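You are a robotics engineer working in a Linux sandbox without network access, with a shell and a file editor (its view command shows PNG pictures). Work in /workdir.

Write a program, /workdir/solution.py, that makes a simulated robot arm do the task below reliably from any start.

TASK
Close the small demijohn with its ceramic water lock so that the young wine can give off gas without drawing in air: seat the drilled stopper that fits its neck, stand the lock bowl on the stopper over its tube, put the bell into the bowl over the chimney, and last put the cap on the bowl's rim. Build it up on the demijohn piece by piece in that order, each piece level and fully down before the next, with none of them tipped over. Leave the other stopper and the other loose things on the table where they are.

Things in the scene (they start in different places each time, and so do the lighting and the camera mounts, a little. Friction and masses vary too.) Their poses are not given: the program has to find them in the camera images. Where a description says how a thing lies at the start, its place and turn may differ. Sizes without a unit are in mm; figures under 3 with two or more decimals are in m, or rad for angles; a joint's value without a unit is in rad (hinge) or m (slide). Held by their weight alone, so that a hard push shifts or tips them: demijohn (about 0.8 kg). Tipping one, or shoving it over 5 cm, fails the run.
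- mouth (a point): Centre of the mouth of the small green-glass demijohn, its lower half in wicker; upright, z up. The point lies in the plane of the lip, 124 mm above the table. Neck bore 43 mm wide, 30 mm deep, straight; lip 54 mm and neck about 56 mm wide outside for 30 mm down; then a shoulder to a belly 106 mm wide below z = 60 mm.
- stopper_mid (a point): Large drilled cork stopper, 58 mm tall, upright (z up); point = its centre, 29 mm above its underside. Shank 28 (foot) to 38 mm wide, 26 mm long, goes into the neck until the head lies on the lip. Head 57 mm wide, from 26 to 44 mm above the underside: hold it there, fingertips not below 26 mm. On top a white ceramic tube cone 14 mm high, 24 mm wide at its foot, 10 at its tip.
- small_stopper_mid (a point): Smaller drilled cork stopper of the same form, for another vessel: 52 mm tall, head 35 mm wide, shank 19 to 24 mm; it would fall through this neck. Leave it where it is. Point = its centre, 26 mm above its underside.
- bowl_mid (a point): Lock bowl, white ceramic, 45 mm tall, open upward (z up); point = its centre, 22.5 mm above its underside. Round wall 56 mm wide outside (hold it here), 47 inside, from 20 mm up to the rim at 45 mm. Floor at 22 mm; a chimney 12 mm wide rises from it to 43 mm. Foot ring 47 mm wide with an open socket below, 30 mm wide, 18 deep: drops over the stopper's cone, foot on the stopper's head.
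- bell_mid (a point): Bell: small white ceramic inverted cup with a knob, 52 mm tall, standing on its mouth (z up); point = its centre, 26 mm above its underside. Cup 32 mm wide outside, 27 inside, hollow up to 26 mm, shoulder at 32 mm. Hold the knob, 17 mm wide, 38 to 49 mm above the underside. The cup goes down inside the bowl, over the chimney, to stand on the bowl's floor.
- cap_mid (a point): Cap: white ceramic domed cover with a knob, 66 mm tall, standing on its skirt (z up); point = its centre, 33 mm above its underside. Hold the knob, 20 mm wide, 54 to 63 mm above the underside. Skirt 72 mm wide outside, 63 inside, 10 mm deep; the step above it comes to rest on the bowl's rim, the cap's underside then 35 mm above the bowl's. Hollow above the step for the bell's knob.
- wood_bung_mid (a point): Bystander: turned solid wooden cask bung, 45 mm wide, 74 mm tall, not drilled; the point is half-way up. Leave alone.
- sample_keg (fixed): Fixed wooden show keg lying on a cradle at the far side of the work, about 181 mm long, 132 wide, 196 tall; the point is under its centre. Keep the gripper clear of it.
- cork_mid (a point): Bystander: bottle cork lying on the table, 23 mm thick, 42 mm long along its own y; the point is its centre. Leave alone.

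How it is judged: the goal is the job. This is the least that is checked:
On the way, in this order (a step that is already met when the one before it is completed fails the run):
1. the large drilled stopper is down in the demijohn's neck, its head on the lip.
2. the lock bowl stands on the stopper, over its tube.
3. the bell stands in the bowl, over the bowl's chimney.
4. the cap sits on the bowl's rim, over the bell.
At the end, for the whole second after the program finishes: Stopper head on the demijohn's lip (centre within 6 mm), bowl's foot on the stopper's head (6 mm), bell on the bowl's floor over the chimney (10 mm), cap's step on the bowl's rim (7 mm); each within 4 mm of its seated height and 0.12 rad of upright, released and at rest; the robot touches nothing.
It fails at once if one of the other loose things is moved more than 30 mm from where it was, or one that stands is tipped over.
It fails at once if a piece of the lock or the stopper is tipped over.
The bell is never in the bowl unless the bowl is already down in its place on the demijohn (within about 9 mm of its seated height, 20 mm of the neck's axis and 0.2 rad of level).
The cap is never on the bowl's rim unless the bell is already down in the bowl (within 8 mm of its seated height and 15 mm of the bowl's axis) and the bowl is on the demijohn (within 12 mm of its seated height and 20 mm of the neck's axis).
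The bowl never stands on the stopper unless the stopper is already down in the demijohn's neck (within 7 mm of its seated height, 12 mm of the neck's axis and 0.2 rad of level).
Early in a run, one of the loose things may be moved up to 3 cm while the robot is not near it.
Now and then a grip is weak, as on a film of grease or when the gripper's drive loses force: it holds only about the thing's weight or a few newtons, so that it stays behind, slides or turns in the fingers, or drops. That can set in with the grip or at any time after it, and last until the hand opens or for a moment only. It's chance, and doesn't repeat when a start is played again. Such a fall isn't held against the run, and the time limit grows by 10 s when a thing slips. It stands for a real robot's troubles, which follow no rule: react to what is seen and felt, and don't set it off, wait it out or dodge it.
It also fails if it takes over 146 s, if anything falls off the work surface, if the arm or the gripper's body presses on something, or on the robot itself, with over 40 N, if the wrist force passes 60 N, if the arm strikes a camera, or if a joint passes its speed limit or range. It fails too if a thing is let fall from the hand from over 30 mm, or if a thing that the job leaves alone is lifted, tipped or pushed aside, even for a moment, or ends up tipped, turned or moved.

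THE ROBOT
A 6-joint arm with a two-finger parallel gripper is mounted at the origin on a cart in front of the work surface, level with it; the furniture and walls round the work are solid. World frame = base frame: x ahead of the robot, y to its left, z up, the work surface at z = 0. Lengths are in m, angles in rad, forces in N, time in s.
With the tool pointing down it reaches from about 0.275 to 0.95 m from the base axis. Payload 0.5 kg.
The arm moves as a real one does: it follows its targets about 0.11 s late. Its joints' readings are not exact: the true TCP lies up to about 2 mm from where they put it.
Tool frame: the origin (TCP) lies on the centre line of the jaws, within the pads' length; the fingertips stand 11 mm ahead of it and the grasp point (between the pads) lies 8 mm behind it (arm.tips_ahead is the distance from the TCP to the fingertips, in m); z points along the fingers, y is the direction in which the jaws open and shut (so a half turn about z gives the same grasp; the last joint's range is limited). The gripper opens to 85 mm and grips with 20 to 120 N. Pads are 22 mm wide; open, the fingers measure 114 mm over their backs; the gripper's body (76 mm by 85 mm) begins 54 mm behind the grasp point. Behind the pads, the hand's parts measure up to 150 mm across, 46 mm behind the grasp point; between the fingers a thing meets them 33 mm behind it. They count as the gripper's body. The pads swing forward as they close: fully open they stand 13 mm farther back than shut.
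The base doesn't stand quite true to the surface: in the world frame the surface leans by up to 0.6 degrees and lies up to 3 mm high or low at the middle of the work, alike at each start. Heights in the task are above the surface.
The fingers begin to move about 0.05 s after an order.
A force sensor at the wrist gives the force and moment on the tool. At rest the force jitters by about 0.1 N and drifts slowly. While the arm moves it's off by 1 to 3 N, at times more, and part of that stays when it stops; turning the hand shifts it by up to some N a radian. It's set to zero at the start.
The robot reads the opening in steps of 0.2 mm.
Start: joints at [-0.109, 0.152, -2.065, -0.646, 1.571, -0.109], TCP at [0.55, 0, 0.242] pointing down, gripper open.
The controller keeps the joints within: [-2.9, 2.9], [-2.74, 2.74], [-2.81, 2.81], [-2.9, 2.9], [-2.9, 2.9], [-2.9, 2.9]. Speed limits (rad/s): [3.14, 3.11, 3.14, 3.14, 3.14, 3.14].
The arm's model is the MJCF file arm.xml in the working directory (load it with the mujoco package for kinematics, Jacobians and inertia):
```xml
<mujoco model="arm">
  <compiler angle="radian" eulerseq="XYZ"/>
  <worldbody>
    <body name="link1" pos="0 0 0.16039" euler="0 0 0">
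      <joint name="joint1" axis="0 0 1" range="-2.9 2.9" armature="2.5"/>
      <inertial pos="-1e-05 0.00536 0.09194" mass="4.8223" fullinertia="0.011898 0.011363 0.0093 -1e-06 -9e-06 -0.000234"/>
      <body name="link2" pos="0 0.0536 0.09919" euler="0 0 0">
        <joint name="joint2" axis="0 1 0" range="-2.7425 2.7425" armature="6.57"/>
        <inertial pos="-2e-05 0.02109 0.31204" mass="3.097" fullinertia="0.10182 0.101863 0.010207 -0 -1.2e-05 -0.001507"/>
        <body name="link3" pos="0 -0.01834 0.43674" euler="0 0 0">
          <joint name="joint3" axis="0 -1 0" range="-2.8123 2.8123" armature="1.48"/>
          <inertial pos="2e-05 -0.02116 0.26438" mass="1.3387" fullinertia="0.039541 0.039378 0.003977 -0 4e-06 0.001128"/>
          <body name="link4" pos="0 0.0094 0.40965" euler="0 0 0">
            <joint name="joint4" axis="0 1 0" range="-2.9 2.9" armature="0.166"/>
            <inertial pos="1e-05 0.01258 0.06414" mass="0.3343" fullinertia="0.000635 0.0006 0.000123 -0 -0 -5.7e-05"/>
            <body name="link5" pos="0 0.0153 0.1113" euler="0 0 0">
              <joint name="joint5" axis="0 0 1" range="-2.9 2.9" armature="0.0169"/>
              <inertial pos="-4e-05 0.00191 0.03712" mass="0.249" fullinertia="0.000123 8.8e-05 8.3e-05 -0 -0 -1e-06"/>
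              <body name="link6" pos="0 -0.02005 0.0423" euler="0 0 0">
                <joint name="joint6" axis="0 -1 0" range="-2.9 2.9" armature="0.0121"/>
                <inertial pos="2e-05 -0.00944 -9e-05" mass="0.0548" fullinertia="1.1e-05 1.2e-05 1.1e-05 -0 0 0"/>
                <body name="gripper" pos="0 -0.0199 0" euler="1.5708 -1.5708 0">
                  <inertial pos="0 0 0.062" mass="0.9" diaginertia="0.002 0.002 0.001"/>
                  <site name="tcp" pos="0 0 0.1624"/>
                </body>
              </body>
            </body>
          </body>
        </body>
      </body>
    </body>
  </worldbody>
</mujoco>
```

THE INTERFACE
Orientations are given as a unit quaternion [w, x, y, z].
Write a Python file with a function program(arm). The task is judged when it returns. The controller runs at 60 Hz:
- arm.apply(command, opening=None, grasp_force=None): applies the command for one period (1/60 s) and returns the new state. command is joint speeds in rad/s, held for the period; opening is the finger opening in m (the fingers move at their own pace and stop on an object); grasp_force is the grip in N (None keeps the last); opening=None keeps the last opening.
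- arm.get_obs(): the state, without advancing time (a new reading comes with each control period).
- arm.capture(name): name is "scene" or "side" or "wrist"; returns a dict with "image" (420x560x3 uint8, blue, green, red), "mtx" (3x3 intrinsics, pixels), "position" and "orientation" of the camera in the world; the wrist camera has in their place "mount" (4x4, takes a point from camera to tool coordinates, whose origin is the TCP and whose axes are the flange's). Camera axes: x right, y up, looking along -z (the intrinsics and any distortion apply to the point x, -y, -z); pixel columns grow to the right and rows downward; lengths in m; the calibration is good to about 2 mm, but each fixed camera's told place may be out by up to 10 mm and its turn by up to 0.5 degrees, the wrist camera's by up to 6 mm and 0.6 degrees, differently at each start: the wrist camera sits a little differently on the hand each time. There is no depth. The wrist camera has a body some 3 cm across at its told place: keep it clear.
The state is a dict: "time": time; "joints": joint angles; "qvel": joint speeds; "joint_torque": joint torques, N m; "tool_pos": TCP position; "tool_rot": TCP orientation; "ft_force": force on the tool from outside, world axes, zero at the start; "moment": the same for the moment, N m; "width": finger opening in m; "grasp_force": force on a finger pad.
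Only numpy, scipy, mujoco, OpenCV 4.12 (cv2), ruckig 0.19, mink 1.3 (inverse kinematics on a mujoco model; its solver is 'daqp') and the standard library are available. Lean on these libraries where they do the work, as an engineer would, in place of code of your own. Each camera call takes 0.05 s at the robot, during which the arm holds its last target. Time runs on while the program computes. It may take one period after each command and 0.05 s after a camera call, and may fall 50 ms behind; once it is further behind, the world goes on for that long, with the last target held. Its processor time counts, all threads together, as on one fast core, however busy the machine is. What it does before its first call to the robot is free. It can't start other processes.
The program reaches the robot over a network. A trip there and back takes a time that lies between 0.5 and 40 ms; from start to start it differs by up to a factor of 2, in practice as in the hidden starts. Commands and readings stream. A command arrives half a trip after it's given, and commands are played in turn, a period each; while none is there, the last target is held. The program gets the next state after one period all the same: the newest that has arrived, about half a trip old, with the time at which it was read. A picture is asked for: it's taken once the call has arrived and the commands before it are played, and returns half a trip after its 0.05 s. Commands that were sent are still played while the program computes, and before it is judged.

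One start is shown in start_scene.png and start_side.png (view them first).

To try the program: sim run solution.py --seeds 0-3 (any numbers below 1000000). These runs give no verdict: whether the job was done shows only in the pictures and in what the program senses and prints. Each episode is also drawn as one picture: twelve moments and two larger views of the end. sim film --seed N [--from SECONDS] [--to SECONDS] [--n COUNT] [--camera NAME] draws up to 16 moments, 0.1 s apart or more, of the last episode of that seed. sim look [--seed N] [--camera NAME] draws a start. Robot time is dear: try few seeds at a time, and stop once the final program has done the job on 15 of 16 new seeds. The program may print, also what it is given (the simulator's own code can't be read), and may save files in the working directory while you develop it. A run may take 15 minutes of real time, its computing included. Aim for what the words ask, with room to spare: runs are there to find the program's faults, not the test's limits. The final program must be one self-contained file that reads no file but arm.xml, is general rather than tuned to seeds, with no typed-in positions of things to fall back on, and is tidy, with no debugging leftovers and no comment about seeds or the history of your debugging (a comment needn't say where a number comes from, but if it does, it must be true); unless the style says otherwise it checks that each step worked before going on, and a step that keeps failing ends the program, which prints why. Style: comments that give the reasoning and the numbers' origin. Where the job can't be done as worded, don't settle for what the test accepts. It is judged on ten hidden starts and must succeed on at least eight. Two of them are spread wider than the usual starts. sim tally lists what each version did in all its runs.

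View /workdir/start_scene.png

View /workdir/start_side.png

```bash
cd /workdir; ls -la; cat arm.xml | head -5; sim --help; sim run --help; sim look --help; sim film --help; nproc; python -V
```

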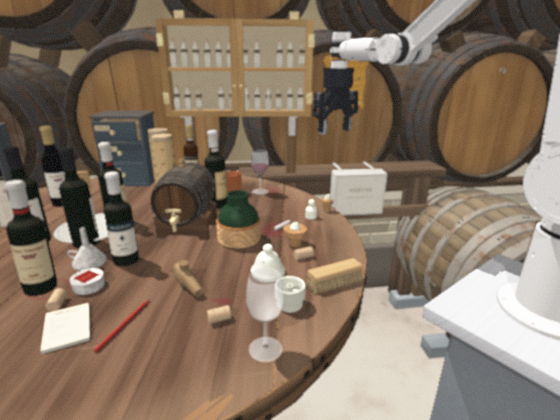

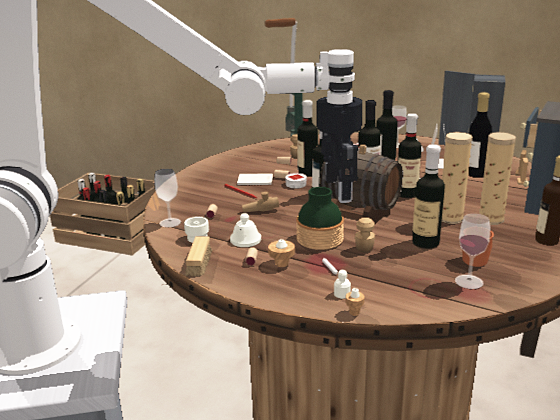

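```text
total 784
drwxr-xr-x  3 agent agent   4096 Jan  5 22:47 .
drwxr-xr-x 23 root  root    4096 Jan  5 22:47 ..
-rw-r--r--  1 agent agent   2071 Jan  1  1970 arm.xml
drwxr-xr-x  2 agent agent   4096 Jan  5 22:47 pics
-rw-r--r--  1 agent agent 400958 Jan  1  1970 start_scene.png
-rw-r--r--  1 agent agent 382421 Jan  1  1970 start_side.png
<mujoco model="arm">
  <compiler angle="radian" eulerseq="XYZ"/>
  <worldbody>
    <body name="link1" pos="0 0 0.16039" euler="0 0 0">
      <joint name="joint1" axis="0 0 1" range="-2.9 2.9" armature="2.5"/>
usage: sim [-h] {run,look,film,tally} ...

positional arguments:
  {run,look,film,tally}

options:
  -h, --help            show this help message and exit
usage: sim run [-h] [--seeds SEEDS] [--film] program

positional arguments:
  program

options:
  -h, --help     show this help message and exit
  --seeds SEEDS
  --film
usage: sim look [-h] [--seed SEED] [--camera CAMERA]

options:
  -h, --help       show this help message and exit
  --seed SEED
  --camera CAMERA
usage: sim film [-h] [--seed SEED] [--from START] [--to STOP] [--n N]
                [--camera CAMERA]

options:
  -h, --help       show this help message and exit
  --seed SEED
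  --from START
  --to STOP
  --n N
  --camera CAMERA
4
Python 3.13.15
```

```bash
cd /workdir; for s in 1 2 3 4 5 6; do sim look --seed $s; done; sim look --seed 1 --camera wrist; ls pics; sim tally
```

```text
picture: /workdir/pics/look_1.png
picture: /workdir/pics/look_2.png
picture: /workdir/pics/look_3.png
picture: /workdir/pics/look_4.png
picture: /workdir/pics/look_5.png
picture: /workdir/pics/look_6.png
picture: /workdir/pics/look_7.png
look_1.png
look_2.png
look_3.png
look_4.png
look_5.png
look_6.png
look_7.png
no runs yet
```

```bash
cd /workdir; python -c "
import cv2,numpy as np
I=[cv2.imread(f'pics/look_{i}.png') for i in range(1,8)]
print([i.shape for i in I])
cv2.imwrite('m.png',np.vstack([np.hstack(I[0:3]),np.hstack(I[3:6])]))"
```

View /workdir/m.png

View /workdir/pics/look_7.png

```text
[(420, 560, 3), (420, 560, 3), (420, 560, 3), (420, 560, 3), (420, 560, 3), (420, 560, 3), (420, 560, 3)]
```

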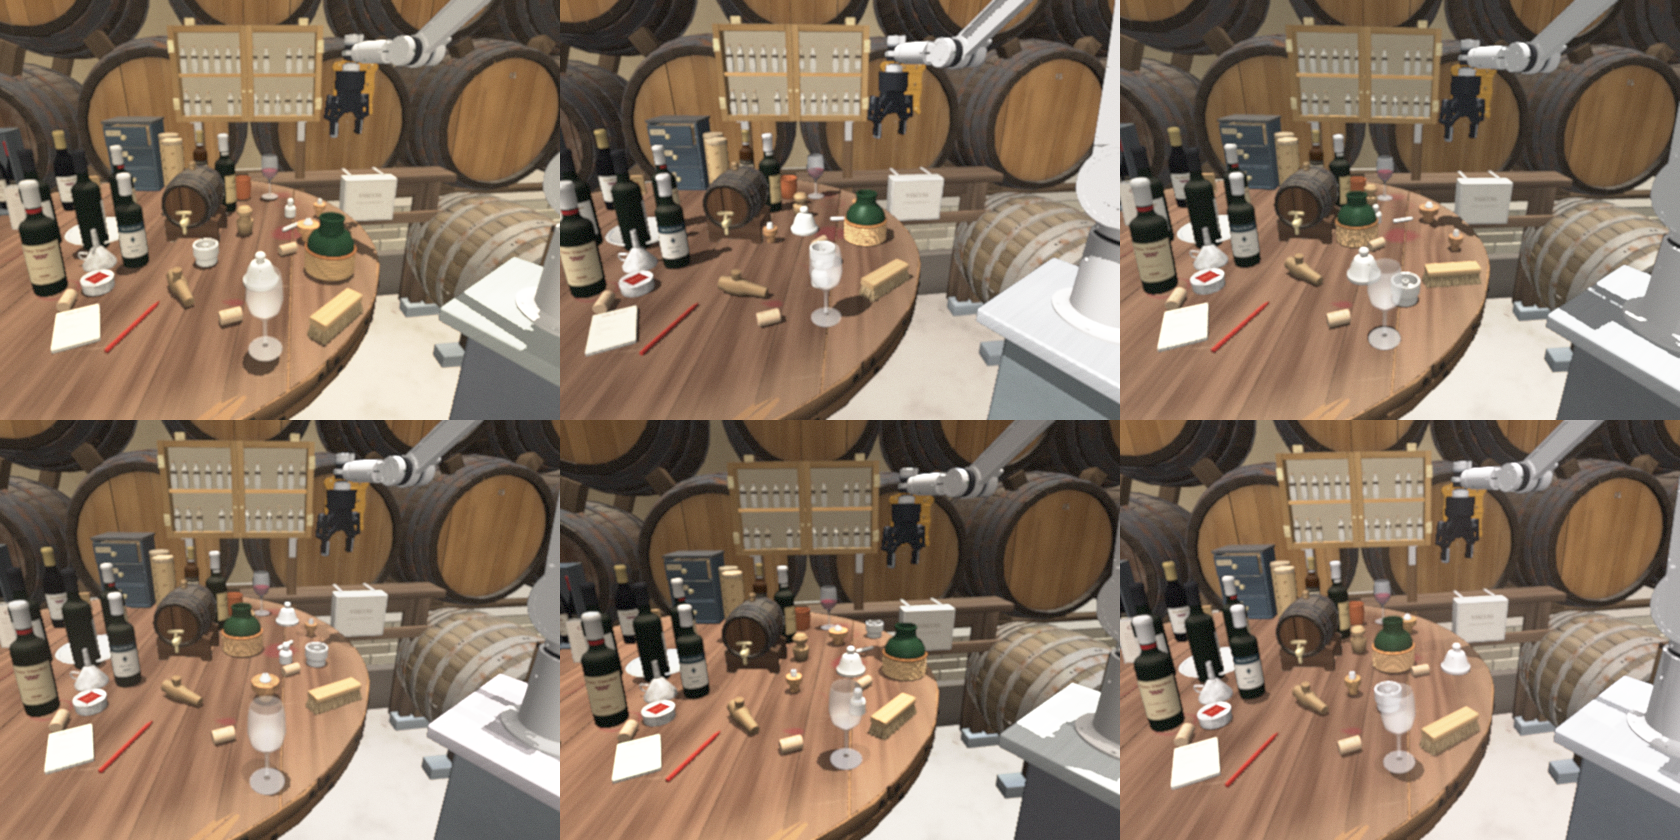

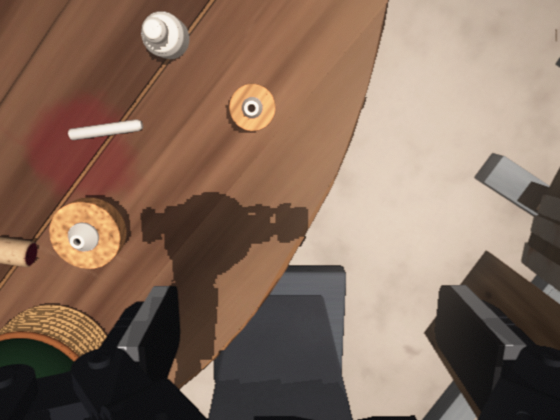

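```bash
cd /workdir; mkdir -p data; cat > probe.py <<'E'
import numpy as np, cv2, pickle
def program(arm):
    np.set_printoptions(precision=4,suppress=True)
    print(arm.get_obs(), arm.tips_ahead, [a for a in dir(arm) if a[0]!='_'])
    for n in ['scene','side','wrist']:
        c=arm.capture(n); print(n,{k:v for k,v in c.items() if k!='image'})
        cv2.imwrite(f'data/p_{n}.png',c['image'])
E
sim run probe.py --seeds 1; ls data pics; for s in 1 2 3 4 5 6; do sim look --seed $s --camera side; done
```

```text
seed 1: ran (1.47 s)
  peaks (forces smoothed over 0.04 s; joint_speed as a share of its limit): {'wrist_N': 0.02, 'joint_speed': 0.0}
  printed:
    {'time': 0.0, 'joints': array([-0.1092,  0.1521, -2.0659, -0.6453,  1.5708, -0.1092]), 'qvel': array([-0.0001,  0.0002, -0.0009, -0.0004,  0.0007,  0.0007]), 'joint_torque': array([  0.1009, -16.3474,   9.8002,  -2.0986,   0.0645,   0.0601]), 'tool_pos': array([0.5495, 0.0001, 0.2416]), 'tool_rot': array([-0.0001,  1.    , -0.    , -0.0009]), 'ft_force': array([0., 0., 0.]), 'moment': array([0.0052, 0.0035, 0.002 ]), 'grasp_force': 0.0, 'width': 0.085461} 0.011 ['PlanningError', 'apply', 'capture', 'get_obs', 'tips_ahead']
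    scene {'mtx': array([[361.1439,   0.    , 276.9102],
           [  0.    , 361.1439, 210.9582],
           [  0.    ,   0.    ,   1.    ]]), 'position': array([-0.1036,  0.7278,  0.4039]), 'orientation': array([-0.3668, -0.2507,  0.5027,  0.7415])}
    side {'mtx': array([[610.8731,   0.    , 280.9094],
           [  0.    , 610.8731, 212.3147],
           [  0.    ,   0.    ,   1.    ]]), 'position': array([ 0.29  , -0.9299,  0.6893]), 'orientation': array([ 0.8511,  0.5163, -0.0437, -0.0846])}
    wrist {'mtx': array([[429.9429,   0.    , 271.832 ],
           [  0.    , 429.9429, 209.3841],
           [  0.    ,   0.    ,   1.    ]]), 'mount': array([[ 0.0001,  0.9633,  0.2686,  0.068 ],
           [ 1.    , -0.0001,  0.0002, -0.0151],
           [ 0.0002,  0.2686, -0.9633, -0.131 ],
           [ 0.    ,  0.    ,  0.    ,  1.    ]])}
1 run
data:
p_scene.png
p_side.png
p_wrist.png

pics:
look_1.png
look_2.png
look_3.png
look_4.png
look_5.png
look_6.png
look_7.png
picture: /workdir/pics/look_8.png
picture: /workdir/pics/look_9.png
picture: /workdir/pics/look_10.png
picture: /workdir/pics/look_11.png
picture: /workdir/pics/look_12.png
picture: /workdir/pics/look_13.png
```

```bash
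cd /workdir; python -c "
import cv2,numpy as np
I=[cv2.imread(f'pics/look_{i}.png') for i in range(8,14)]
cv2.imwrite('m.png',np.vstack([np.hstack(I[0:3]),np.hstack(I[3:6])]))"
```

View /workdir/m.png

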